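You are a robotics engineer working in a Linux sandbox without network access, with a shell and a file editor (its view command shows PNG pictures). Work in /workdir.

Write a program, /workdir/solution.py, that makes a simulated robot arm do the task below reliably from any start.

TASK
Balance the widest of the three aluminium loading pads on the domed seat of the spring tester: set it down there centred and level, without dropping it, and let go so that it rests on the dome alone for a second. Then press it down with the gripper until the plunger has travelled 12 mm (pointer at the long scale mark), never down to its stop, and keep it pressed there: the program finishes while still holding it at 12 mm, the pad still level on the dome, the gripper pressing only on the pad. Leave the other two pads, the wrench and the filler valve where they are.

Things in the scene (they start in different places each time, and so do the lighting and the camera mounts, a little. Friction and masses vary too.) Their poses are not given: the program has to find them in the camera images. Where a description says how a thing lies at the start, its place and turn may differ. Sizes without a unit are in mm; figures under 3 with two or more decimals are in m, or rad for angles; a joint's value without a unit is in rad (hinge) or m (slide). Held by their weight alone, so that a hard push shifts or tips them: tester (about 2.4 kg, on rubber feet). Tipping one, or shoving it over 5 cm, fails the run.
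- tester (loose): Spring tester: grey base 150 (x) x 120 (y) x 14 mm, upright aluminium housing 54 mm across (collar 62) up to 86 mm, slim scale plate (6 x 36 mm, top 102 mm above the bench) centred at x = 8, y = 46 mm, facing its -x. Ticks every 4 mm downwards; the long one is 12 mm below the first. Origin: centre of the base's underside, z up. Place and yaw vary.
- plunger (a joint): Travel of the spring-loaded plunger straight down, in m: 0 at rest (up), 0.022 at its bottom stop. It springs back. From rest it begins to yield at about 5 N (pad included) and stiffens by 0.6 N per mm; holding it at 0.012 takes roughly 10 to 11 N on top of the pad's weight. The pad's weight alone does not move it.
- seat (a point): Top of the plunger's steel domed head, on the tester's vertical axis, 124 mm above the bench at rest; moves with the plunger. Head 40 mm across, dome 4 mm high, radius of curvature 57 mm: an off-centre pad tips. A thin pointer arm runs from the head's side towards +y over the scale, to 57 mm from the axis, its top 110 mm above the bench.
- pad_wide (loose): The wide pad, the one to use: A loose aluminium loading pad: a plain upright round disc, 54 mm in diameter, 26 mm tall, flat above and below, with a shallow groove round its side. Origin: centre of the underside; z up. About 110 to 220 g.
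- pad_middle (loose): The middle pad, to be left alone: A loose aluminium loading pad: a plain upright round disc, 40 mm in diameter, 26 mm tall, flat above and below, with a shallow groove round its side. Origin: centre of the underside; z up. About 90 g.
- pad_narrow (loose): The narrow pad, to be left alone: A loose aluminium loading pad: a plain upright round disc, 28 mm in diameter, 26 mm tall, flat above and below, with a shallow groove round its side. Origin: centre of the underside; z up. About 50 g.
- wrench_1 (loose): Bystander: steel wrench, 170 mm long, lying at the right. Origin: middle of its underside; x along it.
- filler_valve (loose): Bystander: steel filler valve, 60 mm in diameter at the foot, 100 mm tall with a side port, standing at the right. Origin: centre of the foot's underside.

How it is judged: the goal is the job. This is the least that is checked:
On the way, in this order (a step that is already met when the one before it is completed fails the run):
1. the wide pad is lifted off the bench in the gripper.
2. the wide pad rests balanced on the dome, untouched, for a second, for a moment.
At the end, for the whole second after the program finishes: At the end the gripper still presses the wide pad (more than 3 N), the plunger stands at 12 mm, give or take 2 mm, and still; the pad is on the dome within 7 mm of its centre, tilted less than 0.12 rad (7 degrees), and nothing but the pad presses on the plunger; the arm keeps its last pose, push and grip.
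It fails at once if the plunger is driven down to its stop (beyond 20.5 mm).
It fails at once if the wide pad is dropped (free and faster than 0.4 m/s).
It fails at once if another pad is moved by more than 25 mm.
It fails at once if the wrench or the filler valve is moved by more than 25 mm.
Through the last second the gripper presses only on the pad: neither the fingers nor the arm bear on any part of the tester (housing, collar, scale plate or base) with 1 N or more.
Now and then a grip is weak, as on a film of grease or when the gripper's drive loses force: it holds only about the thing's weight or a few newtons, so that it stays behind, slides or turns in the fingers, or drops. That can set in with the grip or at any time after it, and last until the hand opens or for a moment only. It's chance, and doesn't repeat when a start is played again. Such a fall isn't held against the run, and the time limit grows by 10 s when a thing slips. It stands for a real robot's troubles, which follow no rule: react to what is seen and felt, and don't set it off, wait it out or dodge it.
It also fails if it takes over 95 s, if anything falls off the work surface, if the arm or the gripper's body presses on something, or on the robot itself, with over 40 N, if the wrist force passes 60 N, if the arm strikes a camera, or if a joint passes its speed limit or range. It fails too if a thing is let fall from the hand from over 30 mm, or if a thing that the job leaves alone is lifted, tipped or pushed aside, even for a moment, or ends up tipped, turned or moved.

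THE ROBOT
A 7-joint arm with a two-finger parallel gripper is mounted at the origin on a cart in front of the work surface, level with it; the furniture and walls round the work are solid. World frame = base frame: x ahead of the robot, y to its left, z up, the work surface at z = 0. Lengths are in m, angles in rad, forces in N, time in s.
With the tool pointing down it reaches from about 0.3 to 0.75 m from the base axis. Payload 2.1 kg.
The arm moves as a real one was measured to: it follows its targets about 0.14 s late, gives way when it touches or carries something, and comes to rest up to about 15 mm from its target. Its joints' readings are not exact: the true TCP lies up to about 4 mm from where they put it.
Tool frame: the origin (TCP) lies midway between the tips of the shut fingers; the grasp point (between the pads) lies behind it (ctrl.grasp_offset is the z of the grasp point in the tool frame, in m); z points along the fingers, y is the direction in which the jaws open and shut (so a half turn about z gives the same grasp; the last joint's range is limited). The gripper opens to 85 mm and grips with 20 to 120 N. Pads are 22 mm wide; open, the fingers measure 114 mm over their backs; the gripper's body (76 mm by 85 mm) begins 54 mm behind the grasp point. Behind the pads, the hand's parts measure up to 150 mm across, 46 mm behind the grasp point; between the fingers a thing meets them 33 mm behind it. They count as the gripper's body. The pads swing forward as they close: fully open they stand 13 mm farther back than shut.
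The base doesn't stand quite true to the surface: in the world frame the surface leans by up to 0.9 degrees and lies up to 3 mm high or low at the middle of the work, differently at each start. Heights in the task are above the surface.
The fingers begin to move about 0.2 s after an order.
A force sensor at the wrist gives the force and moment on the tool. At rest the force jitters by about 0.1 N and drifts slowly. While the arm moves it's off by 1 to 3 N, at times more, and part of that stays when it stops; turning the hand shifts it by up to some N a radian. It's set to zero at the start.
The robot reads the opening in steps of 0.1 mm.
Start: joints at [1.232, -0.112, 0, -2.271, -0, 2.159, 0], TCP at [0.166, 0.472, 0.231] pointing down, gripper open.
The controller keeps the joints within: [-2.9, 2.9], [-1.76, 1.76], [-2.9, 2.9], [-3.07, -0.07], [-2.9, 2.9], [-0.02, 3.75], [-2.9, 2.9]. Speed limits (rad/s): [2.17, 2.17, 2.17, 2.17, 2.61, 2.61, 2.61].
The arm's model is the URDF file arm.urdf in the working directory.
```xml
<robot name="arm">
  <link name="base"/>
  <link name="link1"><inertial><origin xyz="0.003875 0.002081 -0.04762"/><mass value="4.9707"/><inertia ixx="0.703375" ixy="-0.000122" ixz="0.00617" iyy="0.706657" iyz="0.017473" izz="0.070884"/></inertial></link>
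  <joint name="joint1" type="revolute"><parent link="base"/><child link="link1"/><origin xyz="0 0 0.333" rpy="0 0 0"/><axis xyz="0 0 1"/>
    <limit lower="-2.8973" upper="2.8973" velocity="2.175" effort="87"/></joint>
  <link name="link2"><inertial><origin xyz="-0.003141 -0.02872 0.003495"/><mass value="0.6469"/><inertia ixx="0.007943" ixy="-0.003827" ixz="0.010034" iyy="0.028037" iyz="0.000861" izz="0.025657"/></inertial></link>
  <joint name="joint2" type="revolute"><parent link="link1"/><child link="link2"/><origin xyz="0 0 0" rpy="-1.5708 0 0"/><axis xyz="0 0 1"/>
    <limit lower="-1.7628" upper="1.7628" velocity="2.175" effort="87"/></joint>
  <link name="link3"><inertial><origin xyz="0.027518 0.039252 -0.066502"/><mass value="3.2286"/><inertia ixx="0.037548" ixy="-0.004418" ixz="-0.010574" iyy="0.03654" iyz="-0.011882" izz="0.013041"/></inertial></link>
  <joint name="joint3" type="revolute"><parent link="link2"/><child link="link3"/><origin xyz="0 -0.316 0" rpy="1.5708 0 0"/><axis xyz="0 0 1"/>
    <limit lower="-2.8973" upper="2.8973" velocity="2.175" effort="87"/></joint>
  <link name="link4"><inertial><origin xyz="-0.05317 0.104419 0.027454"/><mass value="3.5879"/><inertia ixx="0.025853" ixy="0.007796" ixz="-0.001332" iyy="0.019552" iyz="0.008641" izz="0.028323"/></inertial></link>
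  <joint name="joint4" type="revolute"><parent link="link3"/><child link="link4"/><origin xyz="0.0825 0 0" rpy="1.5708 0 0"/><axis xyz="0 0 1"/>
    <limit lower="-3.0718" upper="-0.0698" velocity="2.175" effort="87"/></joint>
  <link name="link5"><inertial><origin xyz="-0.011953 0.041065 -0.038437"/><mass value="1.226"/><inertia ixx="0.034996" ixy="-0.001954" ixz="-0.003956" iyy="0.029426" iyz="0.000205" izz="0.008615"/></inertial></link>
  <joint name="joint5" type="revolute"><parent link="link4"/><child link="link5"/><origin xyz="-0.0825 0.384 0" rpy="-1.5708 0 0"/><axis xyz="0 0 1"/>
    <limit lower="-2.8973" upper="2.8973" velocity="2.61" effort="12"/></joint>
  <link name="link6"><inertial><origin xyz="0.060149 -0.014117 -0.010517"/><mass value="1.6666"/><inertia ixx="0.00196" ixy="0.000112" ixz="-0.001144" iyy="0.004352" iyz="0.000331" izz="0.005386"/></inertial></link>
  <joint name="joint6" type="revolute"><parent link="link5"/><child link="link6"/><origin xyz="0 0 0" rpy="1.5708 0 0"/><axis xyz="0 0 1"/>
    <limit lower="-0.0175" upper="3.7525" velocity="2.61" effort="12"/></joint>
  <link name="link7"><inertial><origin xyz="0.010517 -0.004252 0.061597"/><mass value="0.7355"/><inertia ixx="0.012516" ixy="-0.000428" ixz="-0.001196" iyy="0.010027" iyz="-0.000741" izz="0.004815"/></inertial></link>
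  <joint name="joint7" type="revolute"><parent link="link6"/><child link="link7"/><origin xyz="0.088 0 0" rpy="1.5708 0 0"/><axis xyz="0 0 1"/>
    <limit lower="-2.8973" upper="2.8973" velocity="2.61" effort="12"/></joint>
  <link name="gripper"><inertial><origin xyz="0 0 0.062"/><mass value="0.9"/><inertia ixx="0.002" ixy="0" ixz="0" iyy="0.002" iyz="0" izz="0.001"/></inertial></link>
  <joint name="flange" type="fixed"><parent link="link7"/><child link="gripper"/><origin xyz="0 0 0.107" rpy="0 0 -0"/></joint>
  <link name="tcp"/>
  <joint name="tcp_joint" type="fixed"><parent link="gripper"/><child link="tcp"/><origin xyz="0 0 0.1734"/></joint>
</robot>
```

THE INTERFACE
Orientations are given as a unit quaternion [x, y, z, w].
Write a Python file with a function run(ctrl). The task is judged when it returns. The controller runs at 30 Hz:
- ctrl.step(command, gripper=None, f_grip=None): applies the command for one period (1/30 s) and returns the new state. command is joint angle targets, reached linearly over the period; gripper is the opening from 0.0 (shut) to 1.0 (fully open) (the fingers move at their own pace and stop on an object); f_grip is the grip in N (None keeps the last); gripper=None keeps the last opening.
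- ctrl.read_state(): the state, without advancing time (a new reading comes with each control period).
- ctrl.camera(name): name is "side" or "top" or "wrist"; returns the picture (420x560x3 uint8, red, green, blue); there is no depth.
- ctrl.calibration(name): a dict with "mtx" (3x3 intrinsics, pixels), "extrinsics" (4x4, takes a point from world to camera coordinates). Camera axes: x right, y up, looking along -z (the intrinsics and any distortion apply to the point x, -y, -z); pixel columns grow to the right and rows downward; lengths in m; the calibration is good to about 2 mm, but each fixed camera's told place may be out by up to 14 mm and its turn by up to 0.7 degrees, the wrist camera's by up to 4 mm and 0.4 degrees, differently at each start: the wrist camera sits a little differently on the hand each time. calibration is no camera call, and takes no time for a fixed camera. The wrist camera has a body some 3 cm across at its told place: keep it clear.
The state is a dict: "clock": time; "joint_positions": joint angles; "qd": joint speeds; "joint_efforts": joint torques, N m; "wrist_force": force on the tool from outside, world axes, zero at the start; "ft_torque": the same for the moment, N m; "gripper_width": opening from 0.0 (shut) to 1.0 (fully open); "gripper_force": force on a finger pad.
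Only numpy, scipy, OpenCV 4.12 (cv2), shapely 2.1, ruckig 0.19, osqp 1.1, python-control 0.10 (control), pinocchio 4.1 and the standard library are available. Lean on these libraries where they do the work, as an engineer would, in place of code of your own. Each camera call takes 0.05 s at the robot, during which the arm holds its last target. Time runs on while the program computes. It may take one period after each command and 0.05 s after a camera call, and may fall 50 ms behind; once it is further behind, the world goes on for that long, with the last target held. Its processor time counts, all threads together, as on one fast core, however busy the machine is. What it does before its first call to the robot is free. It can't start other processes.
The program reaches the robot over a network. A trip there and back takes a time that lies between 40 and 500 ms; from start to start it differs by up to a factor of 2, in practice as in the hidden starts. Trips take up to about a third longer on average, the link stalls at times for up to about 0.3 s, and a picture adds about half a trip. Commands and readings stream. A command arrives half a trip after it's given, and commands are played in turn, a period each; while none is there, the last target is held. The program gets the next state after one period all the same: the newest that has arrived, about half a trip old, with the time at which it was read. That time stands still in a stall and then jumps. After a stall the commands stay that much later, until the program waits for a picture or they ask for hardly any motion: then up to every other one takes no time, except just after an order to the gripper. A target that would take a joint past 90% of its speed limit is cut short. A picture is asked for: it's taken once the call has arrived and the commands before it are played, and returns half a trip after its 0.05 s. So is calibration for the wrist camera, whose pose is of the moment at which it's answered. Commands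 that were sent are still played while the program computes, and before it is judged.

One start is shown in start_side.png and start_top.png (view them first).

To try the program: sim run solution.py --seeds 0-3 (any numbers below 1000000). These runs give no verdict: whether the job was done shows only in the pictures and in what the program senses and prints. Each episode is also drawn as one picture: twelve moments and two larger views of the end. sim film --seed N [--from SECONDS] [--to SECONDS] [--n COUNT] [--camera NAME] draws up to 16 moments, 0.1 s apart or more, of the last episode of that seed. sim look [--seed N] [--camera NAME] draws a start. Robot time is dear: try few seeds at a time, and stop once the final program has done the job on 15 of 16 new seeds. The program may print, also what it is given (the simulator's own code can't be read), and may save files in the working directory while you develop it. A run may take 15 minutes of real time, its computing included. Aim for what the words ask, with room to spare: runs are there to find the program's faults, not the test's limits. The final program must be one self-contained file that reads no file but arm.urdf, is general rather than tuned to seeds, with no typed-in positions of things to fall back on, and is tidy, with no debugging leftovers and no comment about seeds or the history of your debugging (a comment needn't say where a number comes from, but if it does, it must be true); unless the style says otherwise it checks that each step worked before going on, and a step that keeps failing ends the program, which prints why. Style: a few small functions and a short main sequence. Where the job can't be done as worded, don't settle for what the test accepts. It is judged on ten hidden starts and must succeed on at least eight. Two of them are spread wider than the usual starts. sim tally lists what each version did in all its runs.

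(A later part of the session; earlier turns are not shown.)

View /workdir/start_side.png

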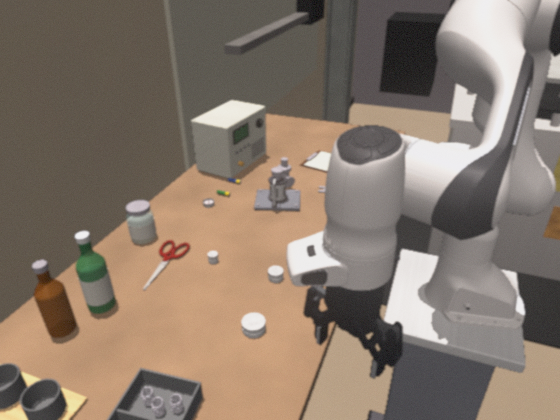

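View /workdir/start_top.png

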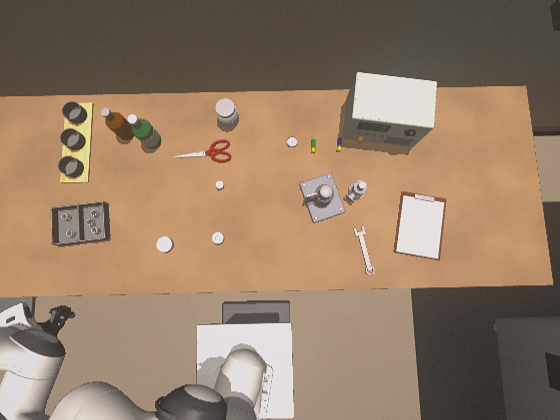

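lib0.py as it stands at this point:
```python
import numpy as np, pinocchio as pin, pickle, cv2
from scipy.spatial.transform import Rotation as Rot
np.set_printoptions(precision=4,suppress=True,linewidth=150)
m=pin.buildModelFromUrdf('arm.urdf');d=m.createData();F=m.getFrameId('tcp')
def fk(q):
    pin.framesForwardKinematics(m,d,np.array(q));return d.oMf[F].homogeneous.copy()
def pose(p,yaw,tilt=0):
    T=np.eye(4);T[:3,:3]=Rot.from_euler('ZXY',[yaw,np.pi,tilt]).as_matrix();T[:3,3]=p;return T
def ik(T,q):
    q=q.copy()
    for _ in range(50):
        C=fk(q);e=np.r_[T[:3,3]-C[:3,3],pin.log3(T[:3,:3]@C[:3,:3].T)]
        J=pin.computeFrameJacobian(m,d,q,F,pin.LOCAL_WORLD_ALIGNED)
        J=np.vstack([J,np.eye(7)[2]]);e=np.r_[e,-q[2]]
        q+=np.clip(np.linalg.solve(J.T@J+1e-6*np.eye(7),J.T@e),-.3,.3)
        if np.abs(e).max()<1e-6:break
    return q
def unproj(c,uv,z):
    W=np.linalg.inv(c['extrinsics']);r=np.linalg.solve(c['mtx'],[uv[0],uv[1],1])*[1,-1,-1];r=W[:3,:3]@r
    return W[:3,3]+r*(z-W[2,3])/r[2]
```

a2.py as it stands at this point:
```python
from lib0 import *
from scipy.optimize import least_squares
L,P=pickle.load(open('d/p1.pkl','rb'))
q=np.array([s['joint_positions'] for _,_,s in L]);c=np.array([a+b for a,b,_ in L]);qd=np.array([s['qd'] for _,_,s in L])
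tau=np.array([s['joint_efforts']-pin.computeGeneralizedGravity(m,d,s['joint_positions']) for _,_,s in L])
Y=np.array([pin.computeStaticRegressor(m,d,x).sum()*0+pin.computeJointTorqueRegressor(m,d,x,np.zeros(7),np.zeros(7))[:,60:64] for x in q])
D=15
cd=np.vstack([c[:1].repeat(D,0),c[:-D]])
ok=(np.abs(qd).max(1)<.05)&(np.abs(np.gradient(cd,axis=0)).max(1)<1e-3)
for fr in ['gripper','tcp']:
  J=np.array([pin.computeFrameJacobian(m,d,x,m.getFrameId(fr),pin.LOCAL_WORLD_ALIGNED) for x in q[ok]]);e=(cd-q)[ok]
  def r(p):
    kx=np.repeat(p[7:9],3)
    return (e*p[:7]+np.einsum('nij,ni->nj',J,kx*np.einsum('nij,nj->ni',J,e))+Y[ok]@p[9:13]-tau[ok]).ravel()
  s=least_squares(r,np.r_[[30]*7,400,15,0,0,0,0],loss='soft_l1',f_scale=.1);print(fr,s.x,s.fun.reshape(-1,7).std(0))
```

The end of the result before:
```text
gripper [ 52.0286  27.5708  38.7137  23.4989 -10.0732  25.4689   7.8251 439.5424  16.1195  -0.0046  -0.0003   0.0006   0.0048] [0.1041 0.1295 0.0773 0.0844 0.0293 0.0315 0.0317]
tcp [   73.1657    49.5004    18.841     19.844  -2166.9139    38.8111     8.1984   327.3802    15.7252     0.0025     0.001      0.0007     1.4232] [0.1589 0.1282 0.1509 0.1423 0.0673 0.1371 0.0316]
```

```bash
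cd /workdir; mkdir -p d/top; for s in $(seq 0 39); do f=$(sim look --seed $s --camera top | awk '{print $2}'); mv $f d/top/$s.png; done
cat > v0.py <<'E'
import numpy as np, cv2
def project(cam, pts):
    p = (pts @ cam['extrinsics'][:3,:3].T + cam['extrinsics'][:3,3]) * [1,-1,-1] @ cam['mtx'].T
    return p[...,:2]/p[...,2:]
def sample(img, uv):
    return cv2.remap(img, uv.astype(np.float32), None, cv2.INTER_LINEAR, borderMode=cv2.BORDER_REPLICATE)
CELL=0.002
GRID=np.stack(np.meshgrid(np.arange(.2,.9,CELL),np.arange(-.65,.65,CELL),indexing='ij'),-1)
def plan(img,cam,z):
    v=sample(img.astype(np.float32),project(cam,np.dstack([GRID,np.full(GRID.shape[:2],z)])))+1
    warm=(v[...,0]-v[...,2])/v.sum(-1)
    wood=np.median(warm)
    grey=np.clip(1.5-2*np.abs(warm/wood),0,1)
    return grey, v[...,2]/np.median(v[...,2])
def match(m,inside,around):
    return cv2.filter2D(m,-1,inside/inside.sum()-around/around.sum())
def survey(img,cam):
    k=np.arange(-60,61)*CELL;x,y=np.meshgrid(k,k,indexing='ij');r=np.hypot(x,y)
    reach=np.abs(np.hypot(*GRID.transpose(2,0,1))-.54)<.25
    grey,_=plan(img,cam,.014)
    S=[]
    for a in np.arange(0,np.pi,np.pi/18):
        out=np.maximum(np.abs(x*np.cos(a)+y*np.sin(a))-.075,np.abs(y*np.cos(a)-x*np.sin(a))-.06)
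        S.append(match(grey,out<0,(out>0)&(out<.02))*reach)
    S=np.array(S);i=np.unravel_index(S.argmax(),S.shape);t=GRID[i[1:]]
    far=np.linalg.norm(GRID-t,axis=-1)
    grey,blue=plan(img,cam,.026)
    bright=grey*np.clip((blue-1)*2,0,1)
    P=[match(bright,r<R,(r>R)&(r<R+.012))*reach*(far>.05) for R in (.027,.02,.014)]
    out=[]
    for p in P:
        for o,_,_ in out:p=p*(np.linalg.norm(GRID-o,axis=-1)>.03)
        j=np.unravel_index(p.argmax(),p.shape);out.append((GRID[j],p.max(),(p*(np.linalg.norm(GRID-GRID[j],axis=-1)>.03)).max()))
    return t,S.max(),(S*(far>.1)).max(),out,bright
if __name__=='__main__':
    import time
    np.set_printoptions(precision=3,suppress=True)
    cam={'mtx':np.array([[397.5,0,276.6],[0,397.5,203.8],[0,0,1]]),'extrinsics':np.array([[-0.0031,-1.,-0.0067,-0.0977],[0.987,-0.0041,0.1607,-0.5536],[-0.1607,-0.0062,0.987,-1.3306],[0,0,0,1]])}
    I=[]
    for s in range(40):
        im=cv2.imread(f'd/top/{s}.png');t0=time.process_time();t,a,b,P,br=survey(im[...,::-1],cam)
        print(s,t,'%.2f %.2f'%(a,b),*['%s %.2f %.2f'%p for p in P],'%.2f'%(time.process_time()-t0))
        for p,z,c in [(t,.014,(0,0,255))]+[(p[0],.026,c) for p,c in zip(P,[(0,255,0),(255,0,0),(0,0,0)])]:
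            cv2.circle(im,tuple(project(cam,np.r_[p,z]).round().astype(int)),13,c,1)
        I.append(im[110:290,100:440])
    cv2.imwrite('m.png',np.vstack([np.hstack(I[i:i+5]) for i in range(0,40,5)]))
E
python3 v0.py
```

View /workdir/m.png

```text
0 [ 0.536 -0.222] 0.93 0.70 [0.66  0.074] 0.92 0.59 [0.468 0.136] 0.93 0.58 [0.604 0.272] 0.92 0.65 0.86
1 [0.624 0.024] 0.92 0.69 [0.494 0.116] 0.94 0.57 [0.51  0.354] 0.92 0.52 [0.684 0.136] 0.91 0.52 0.80
2 [ 0.642 -0.19 ] 0.90 0.67 [0.614 0.12 ] 0.94 0.58 [0.55  0.326] 0.94 0.61 [0.506 0.114] 0.94 0.61 0.78
3 [ 0.612 -0.156] 0.95 0.67 [0.596 0.372] 0.94 0.62 [0.648 0.088] 0.94 0.56 [0.458 0.104] 0.95 0.63 0.79
4 [ 0.642 -0.068] 0.89 0.73 [0.502 0.116] 0.95 0.60 [0.5   0.342] 0.96 0.80 [0.624 0.114] 0.96 0.73 0.78
5 [ 0.668 -0.092] 0.95 0.66 [0.528 0.178] 0.95 0.55 [0.468 0.124] 0.95 0.52 [0.504 0.358] 0.95 0.59 0.80
6 [ 0.542 -0.074] 0.97 0.68 [0.622 0.186] 0.94 0.60 [0.502 0.352] 0.94 0.53 [0.528 0.158] 0.94 0.63 0.79
7 [0.6   0.026] 0.89 0.69 [0.444 0.294] 0.94 0.58 [0.686 0.148] 0.94 0.55 [0.512 0.178] 0.93 0.51 0.79
8 [0.436 0.046] 0.93 0.68 [0.6   0.168] 0.95 0.58 [0.498 0.33 ] 0.94 0.55 [0.536 0.132] 0.92 0.56 0.81
9 [ 0.538 -0.172] 0.97 0.67 [0.528 0.188] 0.94 0.62 [0.604 0.06 ] 0.95 0.64 [0.538 0.33 ] 0.96 0.64 0.81
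10 [ 0.644 -0.196] 0.95 0.67 [0.556 0.14 ] 0.95 0.61 [0.572 0.322] 0.91 0.55 [0.47 0.12] 0.93 0.65 0.77
11 [ 0.394 -0.222] 0.95 0.69 [0.47  0.406] 0.94 0.58 [0.444 0.17 ] 0.93 0.83 [0.662 0.14 ] 0.94 0.71 0.83
12 [ 0.594 -0.06 ] 0.93 0.74 [0.58  0.164] 0.94 0.58 [0.542 0.28 ] 0.93 0.55 [0.712 0.162] 0.93 0.62 0.80
13 [ 0.626 -0.186] 0.92 0.67 [0.512 0.122] 0.93 0.60 [0.678 0.166] 0.92 0.57 [0.55  0.348] 0.92 0.62 0.82
14 [ 0.538 -0.132] 0.94 0.82 [0.54  0.188] 0.91 0.62 [0.522 0.3  ] 0.89 0.70 [0.464 0.126] 0.92 0.67 0.81
15 [ 0.584 -0.122] 0.95 0.60 [0.572 0.016] 0.95 0.59 [0.522 0.118] 0.95 0.50 [0.538 0.376] 0.93 0.63 0.91
16 [ 0.554 -0.268] 0.98 0.67 [0.592 0.194] 0.95 0.67 [0.49  0.298] 0.95 0.59 [0.622 0.122] 0.94 0.60 0.89
17 [ 0.662 -0.192] 0.91 0.59 [0.456 0.386] 0.94 0.64 [0.504 0.104] 0.94 0.55 [0.706 0.048] 0.92 0.59 0.87
18 [ 0.446 -0.196] 0.93 0.70 [0.498 0.382] 0.93 0.56 [0.524 0.126] 0.96 0.53 [0.658 0.092] 0.92 0.58 0.89
19 [ 0.64  -0.088] 0.93 0.66 [0.508 0.118] 0.93 0.57 [0.528 0.326] 0.94 0.55 [0.594 0.144] 0.92 0.62 0.91
20 [ 0.626 -0.228] 0.92 0.68 [0.596 0.13 ] 0.91 0.64 [0.492 0.308] 0.88 0.56 [0.476 0.076] 0.93 0.67 0.91
21 [ 0.526 -0.23 ] 0.95 0.63 [0.506 0.238] 0.93 0.54 [0.666 0.106] 0.94 0.81 [0.488 0.116] 0.94 0.74 0.94
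22 [ 0.572 -0.308] 0.97 0.67 [0.506 0.03 ] 0.95 0.58 [0.474 0.15 ] 0.95 0.81 [0.546 0.322] 0.94 0.72 0.92
23 [ 0.656 -0.118] 0.92 0.69 [0.458 0.26 ] 0.94 0.57 [0.532 0.174] 0.93 0.56 [0.662 0.09 ] 0.91 0.57 0.91
24 [ 0.48  -0.096] 0.95 0.68 [0.552 0.036] 0.95 0.56 [0.656 0.09 ] 0.95 0.57 [0.622 0.3  ] 0.94 0.61 0.93
25 [ 0.636 -0.322] 0.98 0.65 [0.574 0.116] 0.94 0.56 [0.55  0.324] 0.96 0.56 [0.504 0.114] 0.94 0.63 0.94
26 [ 0.558 -0.234] 0.92 0.67 [0.628 0.252] 0.94 0.56 [0.474 0.146] 0.96 0.55 [0.62  0.062] 0.93 0.60 0.94
27 [ 0.49 -0.04] 0.96 0.68 [0.514 0.098] 0.95 0.56 [0.594 0.324] 0.95 0.54 [0.644 0.156] 0.94 0.62 0.93
28 [ 0.536 -0.058] 0.94 0.69 [0.486 0.41 ] 0.94 0.58 [0.608 0.124] 0.95 0.60 [0.46  0.122] 0.94 0.65 0.98
29 [ 0.422 -0.11 ] 0.92 0.67 [0.548 0.23 ] 0.95 0.61 [0.442 0.066] 0.95 0.80 [0.574 0.054] 0.95 0.68 0.91
30 [ 0.63  -0.068] 0.93 0.71 [0.43  0.244] 0.92 0.58 [0.678 0.132] 0.92 0.57 [0.576 0.302] 0.91 0.65 0.95
31 [ 0.554 -0.228] 0.96 0.68 [0.608 0.336] 0.93 0.64 [0.642 0.1  ] 0.96 0.62 [0.492 0.114] 0.94 0.62 0.97
32 [ 0.602 -0.07 ] 0.97 0.68 [0.644 0.07 ] 0.92 0.57 [0.582 0.346] 0.94 0.52 [0.512 0.136] 0.94 0.63 0.93
33 [ 0.584 -0.086] 0.90 0.78 [0.56  0.356] 0.91 0.60 [0.594 0.068] 0.94 0.77 [0.498 0.098] 0.95 0.77 0.96
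34 [0.552 0.022] 0.90 0.58 [0.652 0.244] 0.93 0.58 [0.476 0.138] 0.95 0.56 [0.604 0.296] 0.93 0.61 1.02
35 [ 0.446 -0.2  ] 0.96 0.57 [0.54  0.092] 0.95 0.58 [0.64  0.102] 0.93 0.55 [0.612 0.292] 0.93 0.60 1.05
36 [ 0.45  -0.258] 0.91 0.66 [0.642 0.294] 0.94 0.58 [0.438 0.12 ] 0.96 0.60 [0.62  0.104] 0.95 0.60 1.11
37 [ 0.59 -0.24] 0.91 0.68 [0.58  0.098] 0.95 0.64 [0.49 0.12] 0.94 0.52 [0.554 0.3  ] 0.91 0.62 1.09
38 [ 0.556 -0.102] 0.97 0.67 [0.59  0.162] 0.93 0.57 [0.528 0.3  ] 0.94 0.53 [0.634 0.082] 0.94 0.60 1.04
39 [ 0.68  -0.112] 0.97 0.67 [0.672 0.166] 0.93 0.57 [0.55  0.288] 0.95 0.58 [0.48 0.13] 0.94 0.59 1.11
```

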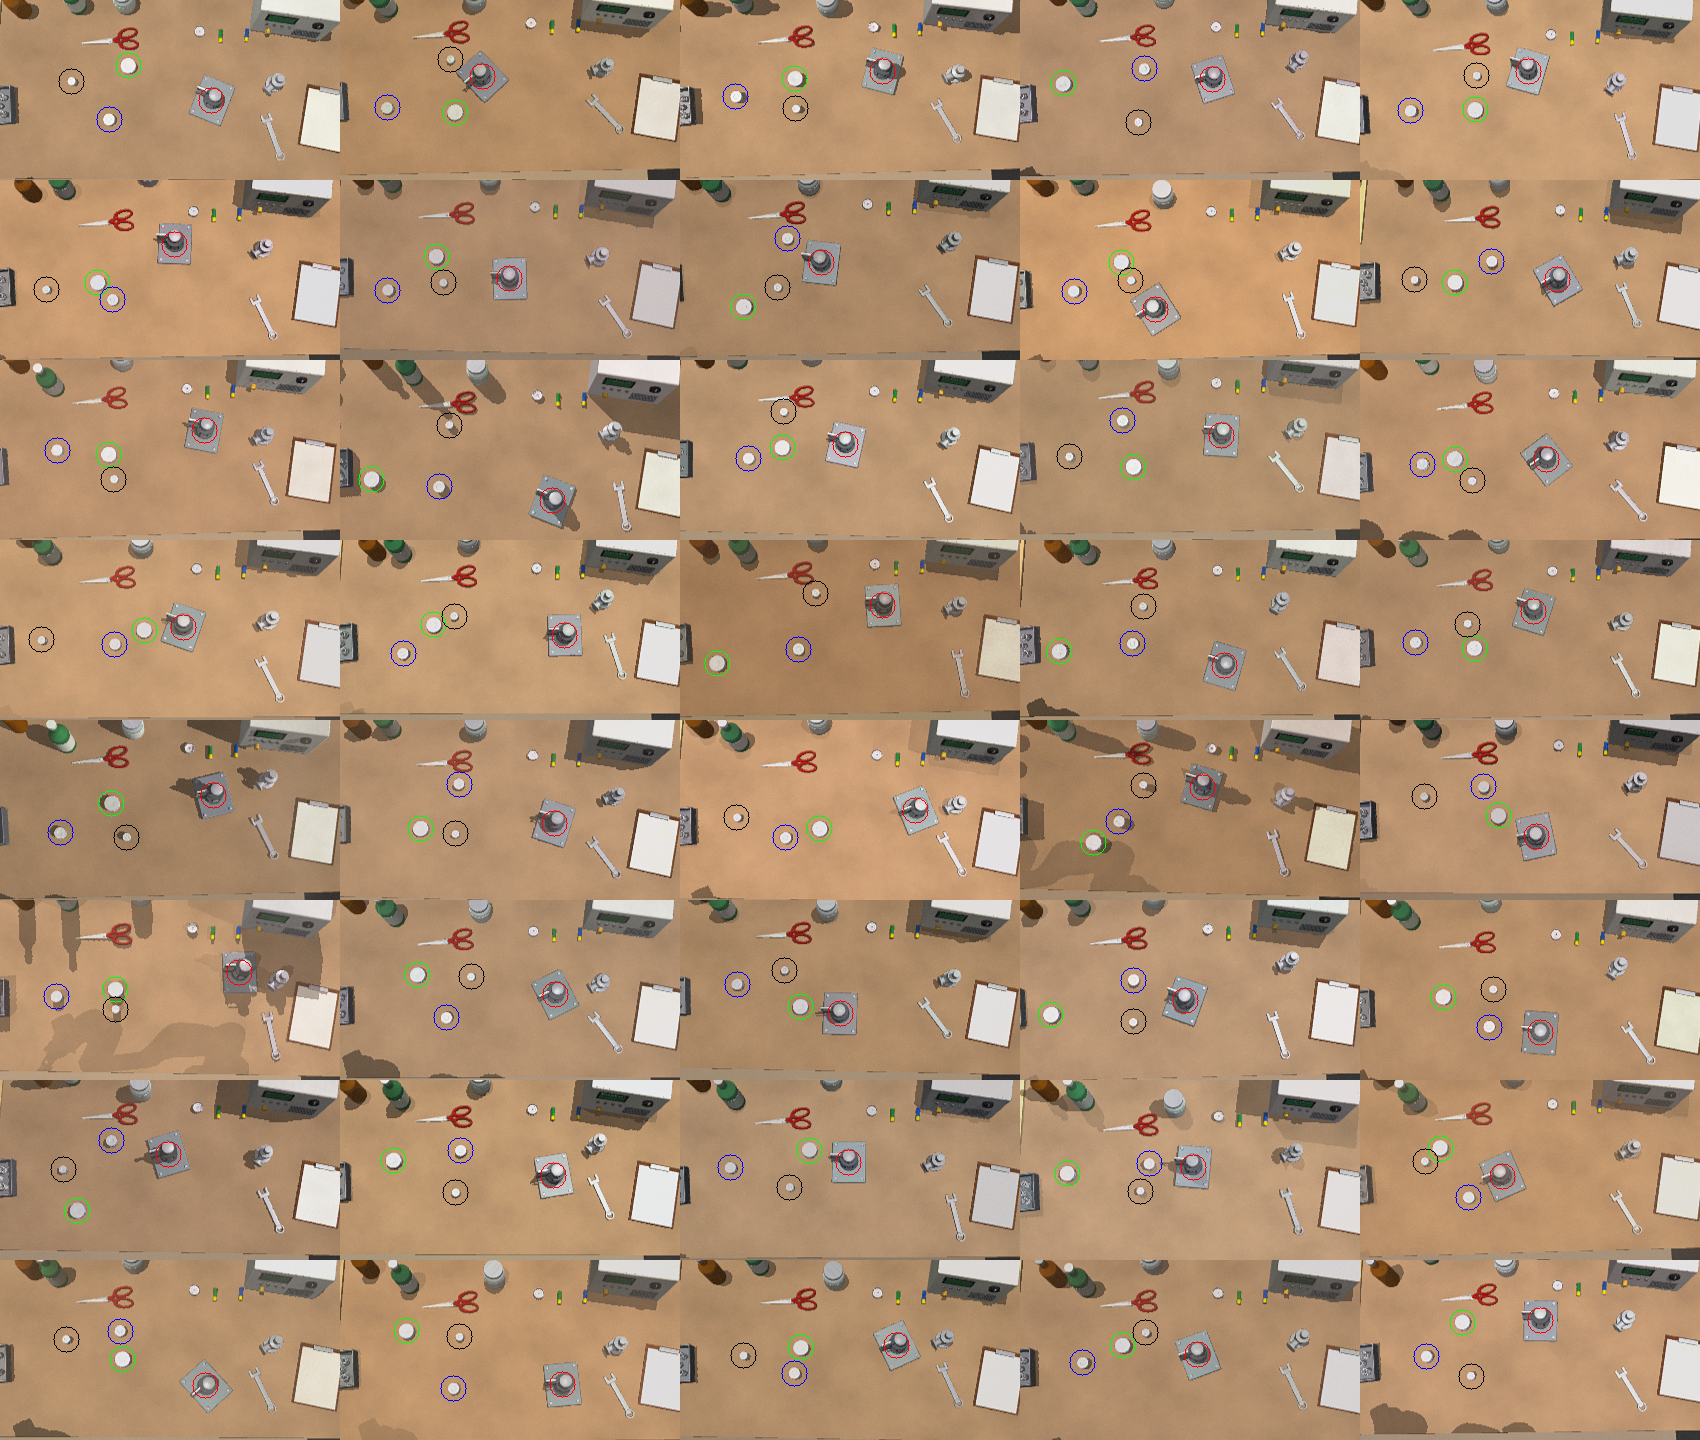

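```bash
cd /workdir; (cat lib0.py; sed '/^if __name__/,$d' v0.py) > p2.py; cat >> p2.py <<'E'
def run(ctrl):
    L=[];P=[]
    c=ctrl.calibration('top');t,_,_,pads,_=survey(ctrl.camera('top'),c);pad=pads[0][0]
    q=ctrl.read_state()['joint_positions'].copy();S={'q':q}
    X=np.linalg.inv(fk(q))@np.linalg.inv((cw:=ctrl.calibration('wrist'))['extrinsics'])
    def step(**k):
        s=ctrl.step(S['q'],**k);L.append((S['q'].copy(),s));return s
    def go(T,t):
        a=S['q'];b=ik(T,a);n=int(t*30)
        for i in range(1,n+1):
            u=i/n;S['q']=a+(b-a)*u**3*(10-15*u+6*u*u);step()
    def wait(t):
        for i in range(int(t*30)):s=step()
        return s
    def snap():
        wait(.4);im=ctrl.camera('wrist');s=wait(.1);P.append((im,dict(mtx=cw['mtx'],extrinsics=np.linalg.inv(fk(s['joint_positions'])@X)),s))
    go(pose([pad[0]+.04,pad[1],.17],0),2.8);snap()
    go(pose([t[0]+.055,t[1],.19],0),2.2);snap()
    for v in (np.array([1,-1,-1,1,1,1,1]),):
      for sg,n in ((1,45),(-1,75),(1,75)):
        for i in range(n): S['q']=S['q']+sg*v*.04/30;step()
    wait(.7)
    pickle.dump((L,P,t,pad),open('d/p2_%d.pkl'%round(t[0]*1000),'wb'))
E
sim run p2.py --seeds 23; sim run p2.py --seeds 11; sim run p2.py --seeds 25
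cat > a3.py <<'E'
from lib0 import *
import glob
import matplotlib; matplotlib.use('Agg'); import matplotlib.pyplot as plt
f,ax=plt.subplots(7,2,figsize=(18,16));I=[]
for fn in sorted(glob.glob('d/p2_*')):
  L,P,t,pad=pickle.load(open(fn,'rb'));L=L[-216:]
  I.append(np.vstack([p[0][...,::-1] for p in P]))
  q=np.array([s['joint_positions'] for _,s in L]);c=np.array([a for a,_ in L]);qd=np.array([s['qd'] for _,s in L])
  tau=np.array([s['joint_efforts']-pin.computeGeneralizedGravity(m,d,s['joint_positions']) for _,s in L])
  for j in range(7):
    ax[j,0].plot(tau[:,j],label=fn);ax[j,1].plot(qd[:,j]);ax[j,0].grid(True)
ax[0,0].legend();plt.tight_layout();plt.savefig('m.png',dpi=90);cv2.imwrite('m2.png',np.hstack(I))
E
python3 a3.py
```

View /workdir/m.png

View /workdir/m2.png

```text
seed 23: ran (17.28 s, 0.2 s of it while the program computed)
  peaks (forces smoothed over 0.04 s; joint_speed as a share of its limit): {'wrist_N': 1.52, 'joint_speed': 0.33}
seed 23 drawn, picture: /workdir/pics/film_3_23.png
1 run
seed 11: ran (17.27 s, 0.27 s of it while the program computed)
  peaks (forces smoothed over 0.04 s; joint_speed as a share of its limit): {'wrist_N': 1.71, 'joint_speed': 0.46}
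seed 11 drawn, picture: /workdir/pics/film_4_11.png
1 run
seed 25: ran (17.96 s, 0.21 s of it while the program computed)
  peaks (forces smoothed over 0.04 s; joint_speed as a share of its limit): {'wrist_N': 1.0, 'joint_speed': 0.34}
seed 25 drawn, picture: /workdir/pics/film_5_25.png
1 run
```

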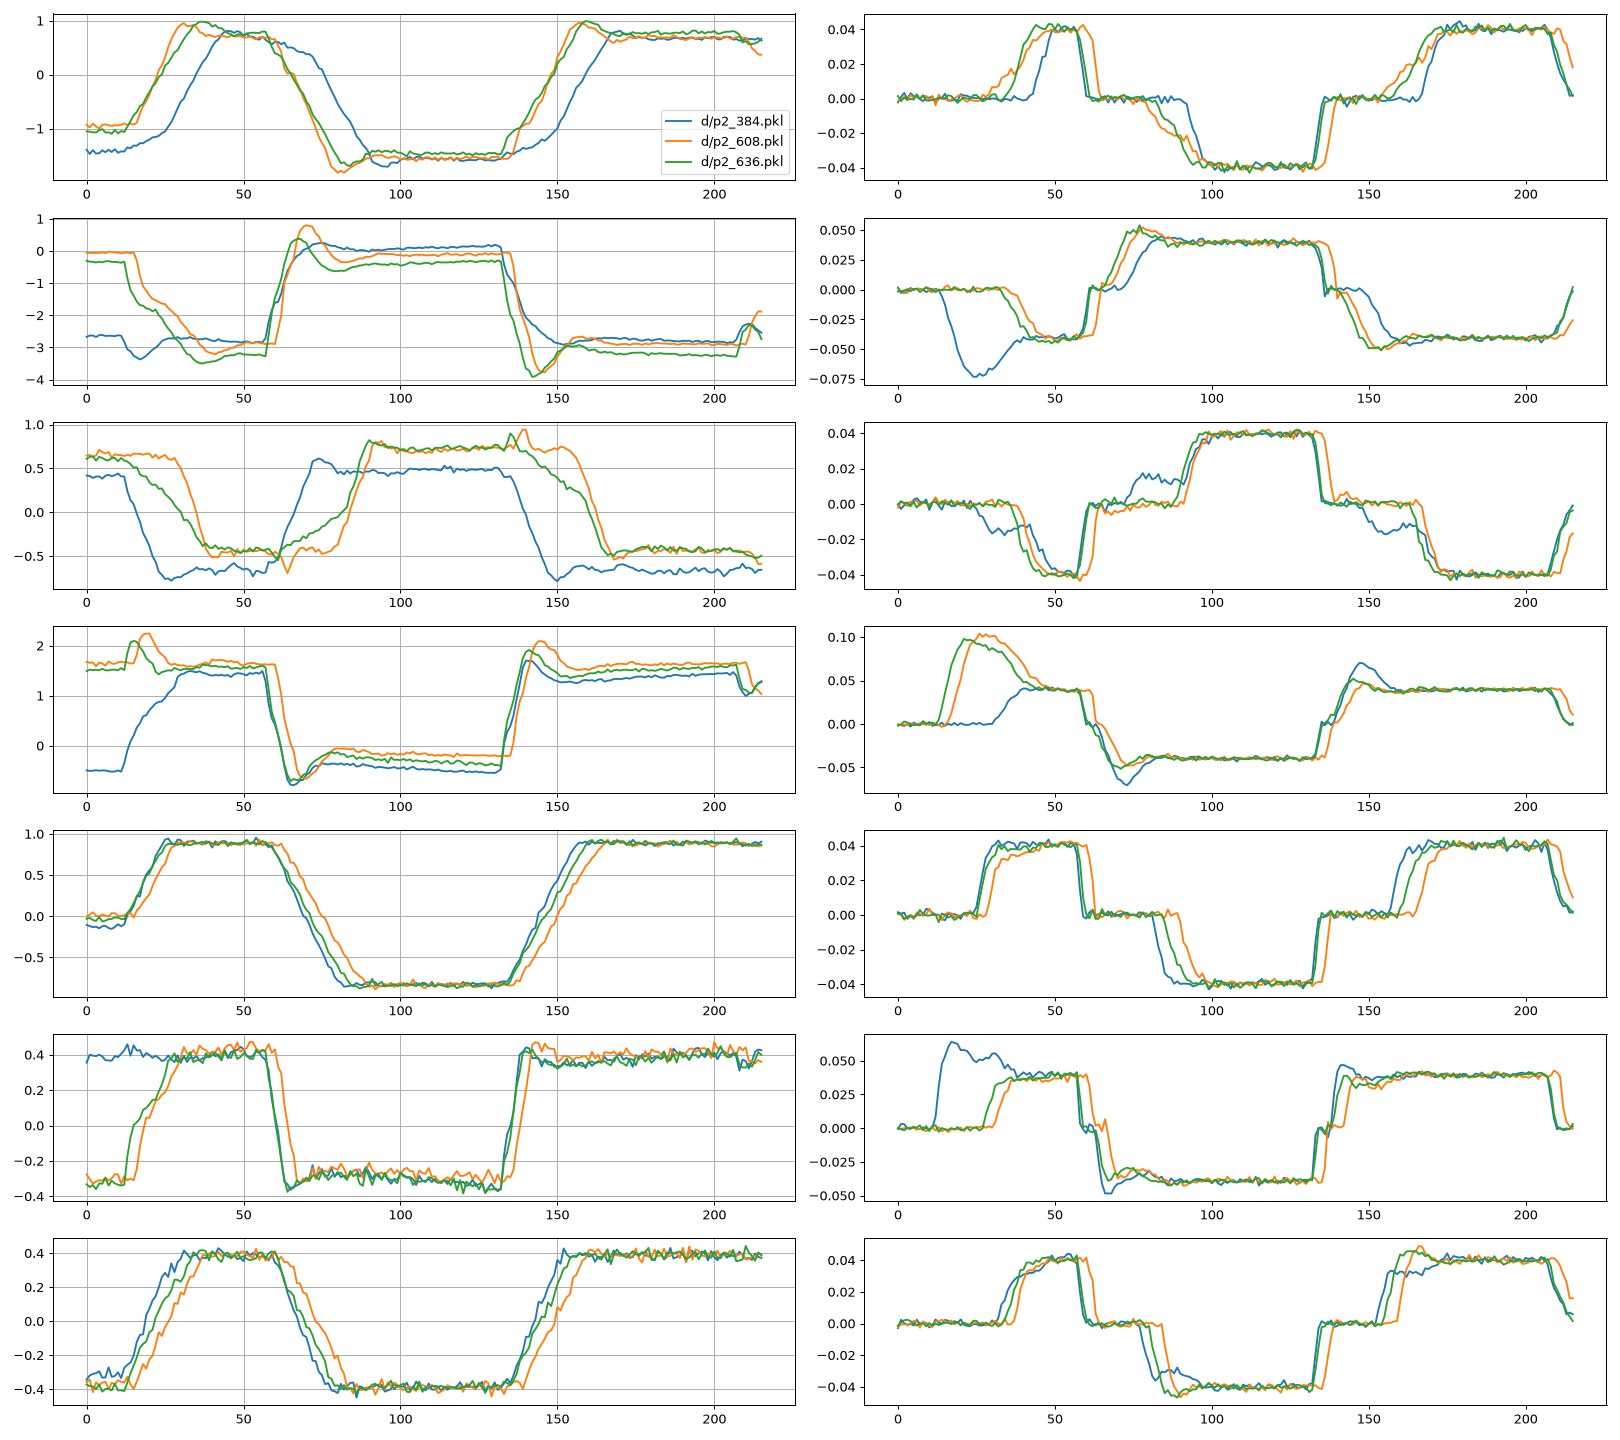

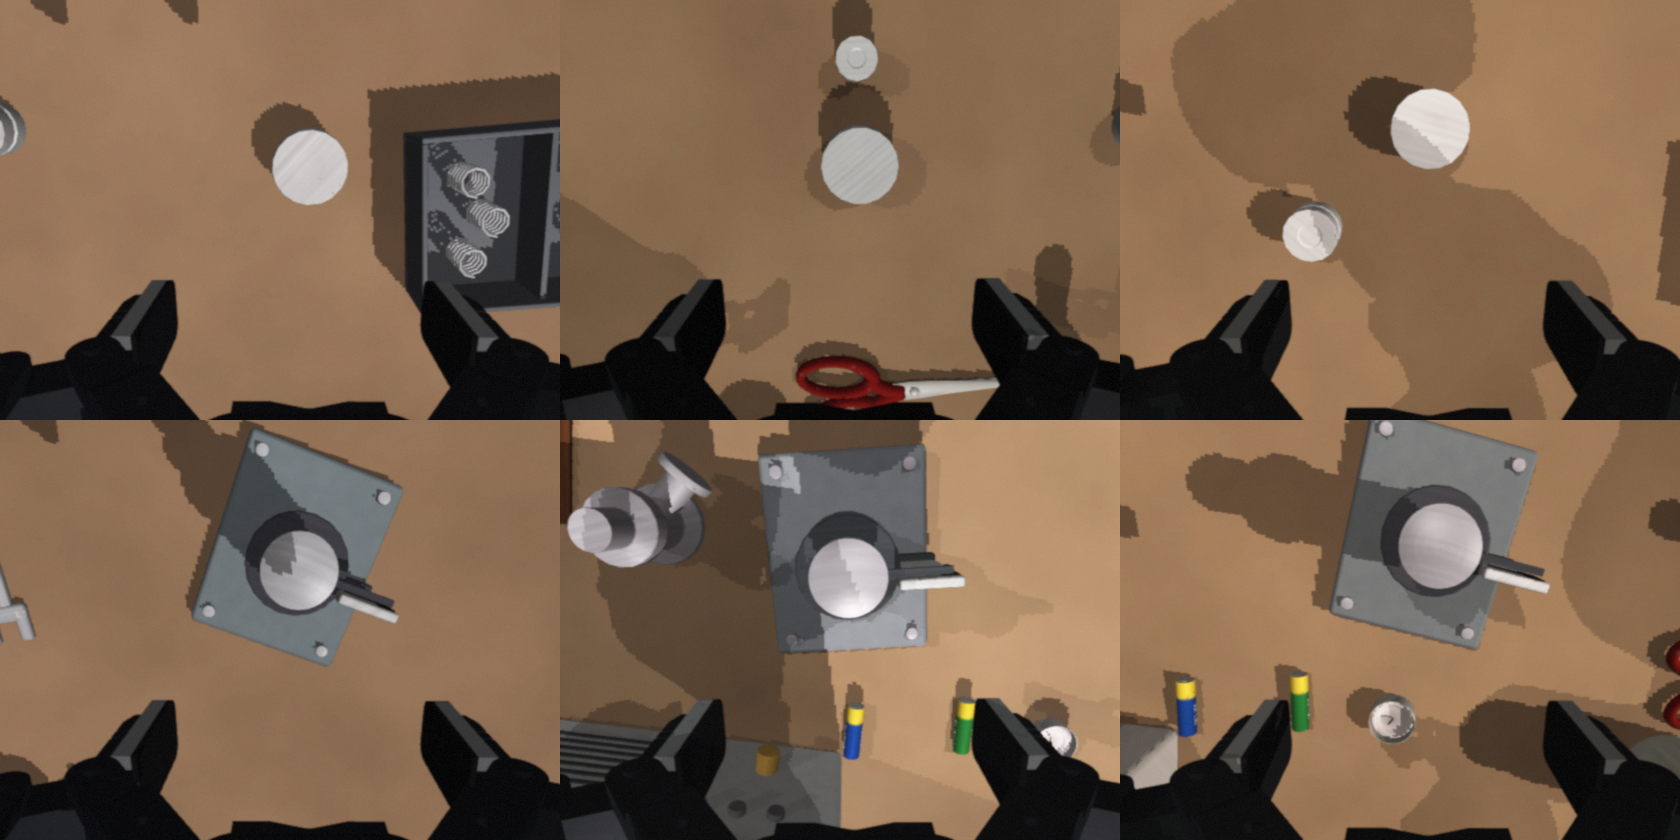

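```bash
cd /workdir; cat > a4.py <<'E'
from lib0 import *
import glob
from scipy.optimize import least_squares
R=[]
L,P=pickle.load(open('d/p1.pkl','rb'));sets=[[(a+b,s) for a,b,s in L]]+[pickle.load(open(f,'rb'))[0] for f in sorted(glob.glob('d/p2_*'))]
data=[]
for L in sets:
  q=np.array([s['joint_positions'] for _,s in L]);c=np.array([a for a,_ in L]);qd=np.array([s['qd'] for _,s in L]);t=np.array([s['clock'] for _,s in L])
  tau=np.array([s['joint_efforts']-pin.computeGeneralizedGravity(m,d,s['joint_positions']) for _,s in L])
  idx=np.arange(len(L)-190,len(L)) if len(L)<700 else np.r_[120:180,215:270,300:340,520:565]
  J=np.array([pin.computeFrameJacobian(m,d,x,m.getFrameId('gripper'),pin.LOCAL_WORLD_ALIGNED) for x in q[idx]])
  data.append((q[idx],c,qd[idx],tau[idx],idx,J))
def r(p):
  o=[]
  for k,(q,c,qd,tau,idx,J) in enumerate(data):
    e=np.array([np.interp(idx-p[18+k],np.arange(len(c)),c[:,j]) for j in range(7)]).T-q
    f=lambda kq,kx,e:e*kq+np.einsum('nij,ni->nj',J,np.repeat(kx,3)*np.einsum('nij,nj->ni',J,e))
    o.append(f(p[:7],p[7:9],e)-f(p[9:16],p[16:18],qd)+p[22+7*k:29+7*k]-tau)
  return np.vstack(o).ravel()
s=least_squares(r,np.r_[40,30,50,25,35,25,10,400,15,4,6,5,5,3,2,1,37,2,15,13,15,13,np.zeros(28)],loss='soft_l1',f_scale=.05)
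print(s.x[:9],s.x[9:18],s.x[18:22],s.x[22:].reshape(4,7),s.fun.reshape(-1,7).std(0),sep='\n')
E
python3 a4.py
cat > v1.py <<'E'
from lib0 import *
from v0 import project,sample
from scipy.optimize import least_squares
from scipy.ndimage import map_coordinates
ANG=np.linspace(0,2*np.pi,72,endpoint=False);RAD=np.c_[np.cos(ANG),np.sin(ANG),0*ANG]
def fit(img,cam,rings,guess,span,dz):
    lg=np.log(cv2.GaussianBlur(img.astype(np.float32),(0,0),.8)+10)
    rim=np.vstack([RAD*r+[0,0,z] for r,z in rings]);out=np.vstack([RAD]*len(rings))
    def normals(c):
        uv=project(cam,c+rim);n=project(cam,c+rim+1e-3*out)-uv
        return uv,n/np.linalg.norm(n,axis=-1,keepdims=True)
    def edge(uv,n):
        return np.linalg.norm(sample(lg,uv+n)-sample(lg,uv-n),axis=-1)
    eye=np.linalg.inv(cam['extrinsics'])[:3,3]
    _,n=normals(guess)
    k=np.arange(-span,span+1e-9,.001);best=(-1,None)
    for z in np.arange(-dz,dz+1e-9,.004):
        C=guess+np.stack(np.meshgrid(k,k,[z]),-1).reshape(-1,3)
        sc=np.tanh(edge(project(cam,C[:,None]+rim[::2]),n[::2])/.2).mean(1)
        best=max(best,(sc.max(),C[sc.argmax()]),key=lambda b:b[0])
    c=best[1]
    for w in (3,2):
        uv,n=normals(c);s=np.arange(-w,w+.01,.25)
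        g=edge(uv[:,None]+s[:,None]*n[:,None],n[:,None])
        i=g.argmax(1);ok=(g.max(1)>.08)&(i>0)&(i<len(s)-1);pts=uv+s[i,None]*n
        res=lambda c:((project(cam,c+rim)-pts)*n).sum(1)
        c=least_squares(lambda c:res(c)[ok],c,loss='cauchy',f_scale=.4,x_scale=1e-3).x
    good=ok&(np.abs(res(c))<.8)
    return c,good.reshape(len(rings),-1).mean(1),pts,good,best[0]
if __name__=='__main__':
  import glob,time
  T=[]
  for fn in sorted(glob.glob('d/p2_*')):
    L,P,t,pad=pickle.load(open(fn,'rb'));T+=[(P[0],np.r_[pad,.026],0),(P[1],np.r_[t,.124],1)]
  L,P=pickle.load(open('d/p1.pkl','rb'));T+=[(p,np.r_[.657,.0725,.026],0) for p in P[:3]]+[(p,np.r_[.526,-.225,.124],1) for p in P[3:]]
  I=[]
  for (im,cam,s),g,k in T:
    for rings in ([[(.027,0)]],[[(.02,-.004)],[(.031,-.038)],[(.02,-.004),(.031,-.038)]])[k]:
      t0=time.process_time();c,q,pts,good,sc=fit(im,cam,rings,g,.035,.012);print(k,len(rings),rings[0][0],np.round(c*1e3,1),q,round(sc,2),round(time.process_time()-t0,2))
    v=cv2.resize(im[...,::-1],None,fx=2,fy=2)
    for p,o in zip(pts,good):cv2.circle(v,tuple((p*2+.5).round().astype(int)),1,(0,255,0) if o else (0,0,255),-1)
    u=(project(cam,c)*2).astype(int);I.append(v[u[1]-170:u[1]+170,u[0]-170:u[0]+170])
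  cv2.imwrite('m.png',np.vstack([np.hstack(I[i:i+5]) for i in (0,5,10)]))
E
python3 v1.py
```

View /workdir/m.png

```text
[ 40.2439  32.5682  48.5873  25.5096  34.9198  24.2547  10.0195 390.0854  14.9564]
[ 4.7673  6.5884  5.9876  5.4453  2.9658  1.9719  1.0405 35.1069  1.9046]
[16.4784 12.7581 16.5584 13.1331]
[[-0.3514 -0.0618 -0.2242  0.0363  0.0007  0.0118 -0.0244]
 [ 0.0474 -0.2462  0.0475 -0.0472 -0.0025 -0.012  -0.0259]
 [ 0.4443  0.0723  0.2589  0.0486  0.0068  0.0188 -0.0251]
 [ 0.3129 -0.2217  0.2261 -0.0006  0.0035 -0.0098 -0.0255]]
[0.0484 0.1219 0.0372 0.0884 0.022  0.0315 0.0203]
0 1 0.027 [468.7 397.2  17.3] [1.] 0.99 0.57
1 1 0.02 [ 404.7 -226.   122.2] [1.] 1.0 0.59
1 1 0.031 [ 405.3 -225.8  114.9] [0.9028] 0.93 0.57
1 2 0.02 [ 405.1 -225.5  118.6] [0.5    0.5694] 0.96 0.95
0 1 0.027 [545.9  91.6  23.6] [1.] 1.0 0.47
1 1 0.02 [ 624.1 -350.5  128. ] [1.] 1.0 0.44
1 1 0.031 [ 622.9 -351.   120.3] [0.4722] 0.81 0.43
1 2 0.02 [ 624.2 -350.5  127.6] [1.     0.3056] 0.87 0.79
0 1 0.027 [420.7 229.1  27.5] [0.9861] 1.0 0.47
1 1 0.02 [ 636.  -143.6  133.7] [1.] 1.0 0.47
1 1 0.031 [ 636.4 -143.7  126.9] [0.9306] 0.94 0.46
1 2 0.02 [ 636.1 -143.3  132.1] [0.8472 0.375 ] 0.95 0.92
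0 1 0.027 [650.4  78.   31.1] [0.9583] 0.99 0.57
0 1 0.027 [651.4  78.5  28.5] [0.8194] 0.91 0.6
0 1 0.027 [650.9  78.3  29.3] [0.8472] 0.91 0.6
1 1 0.02 [ 531.5 -219.2  132.9] [0.5694] 0.79 0.58
1 1 0.031 [ 531.2 -219.4  115.6] [0.3889] 0.84 0.53
1 2 0.02 [ 532.4 -219.   120.1] [0.5278 0.3333] 0.78 1.22
1 1 0.02 [ 533.5 -219.   127.4] [0.6389] 0.77 0.46
1 1 0.031 [ 533.9 -218.7  121.8] [0.5556] 0.74 0.58
1 2 0.02 [ 533.4 -219.   127.5] [0.6528 0.1528] 0.75 1.12
1 1 0.02 [ 533.4 -219.   127.3] [0.7083] 0.8 0.62
1 1 0.031 [ 534.1 -218.7  121.2] [0.5694] 0.81 0.57
1 2 0.02 [ 533.4 -219.   127.3] [0.7222 0.2639] 0.81 1.03
1 1 0.02 [ 529.9 -217.8  127.8] [0.7083] 0.78 0.59
1 1 0.031 [ 530.1 -216.7  122. ] [0.5417] 0.72 0.49
1 2 0.02 [ 530.  -217.8  127.6] [0.7083 0.2639] 0.74 0.82
1 1 0.02 [ 532.4 -223.1  127.9] [0.9167] 0.9 0.45
1 1 0.031 [ 532.2 -223.5  121.6] [0.5] 0.69 0.45
1 2 0.02 [ 532.4 -223.1  127.8] [0.9306 0.2222] 0.77 0.8
1 1 0.02 [ 532.4 -223.2  127.6] [0.7778] 0.82 0.44
1 1 0.031 [ 532.2 -223.5  121.7] [0.5417] 0.71 0.48
1 2 0.02 [ 532.4 -223.2  127.6] [0.8056 0.2083] 0.76 0.83
```

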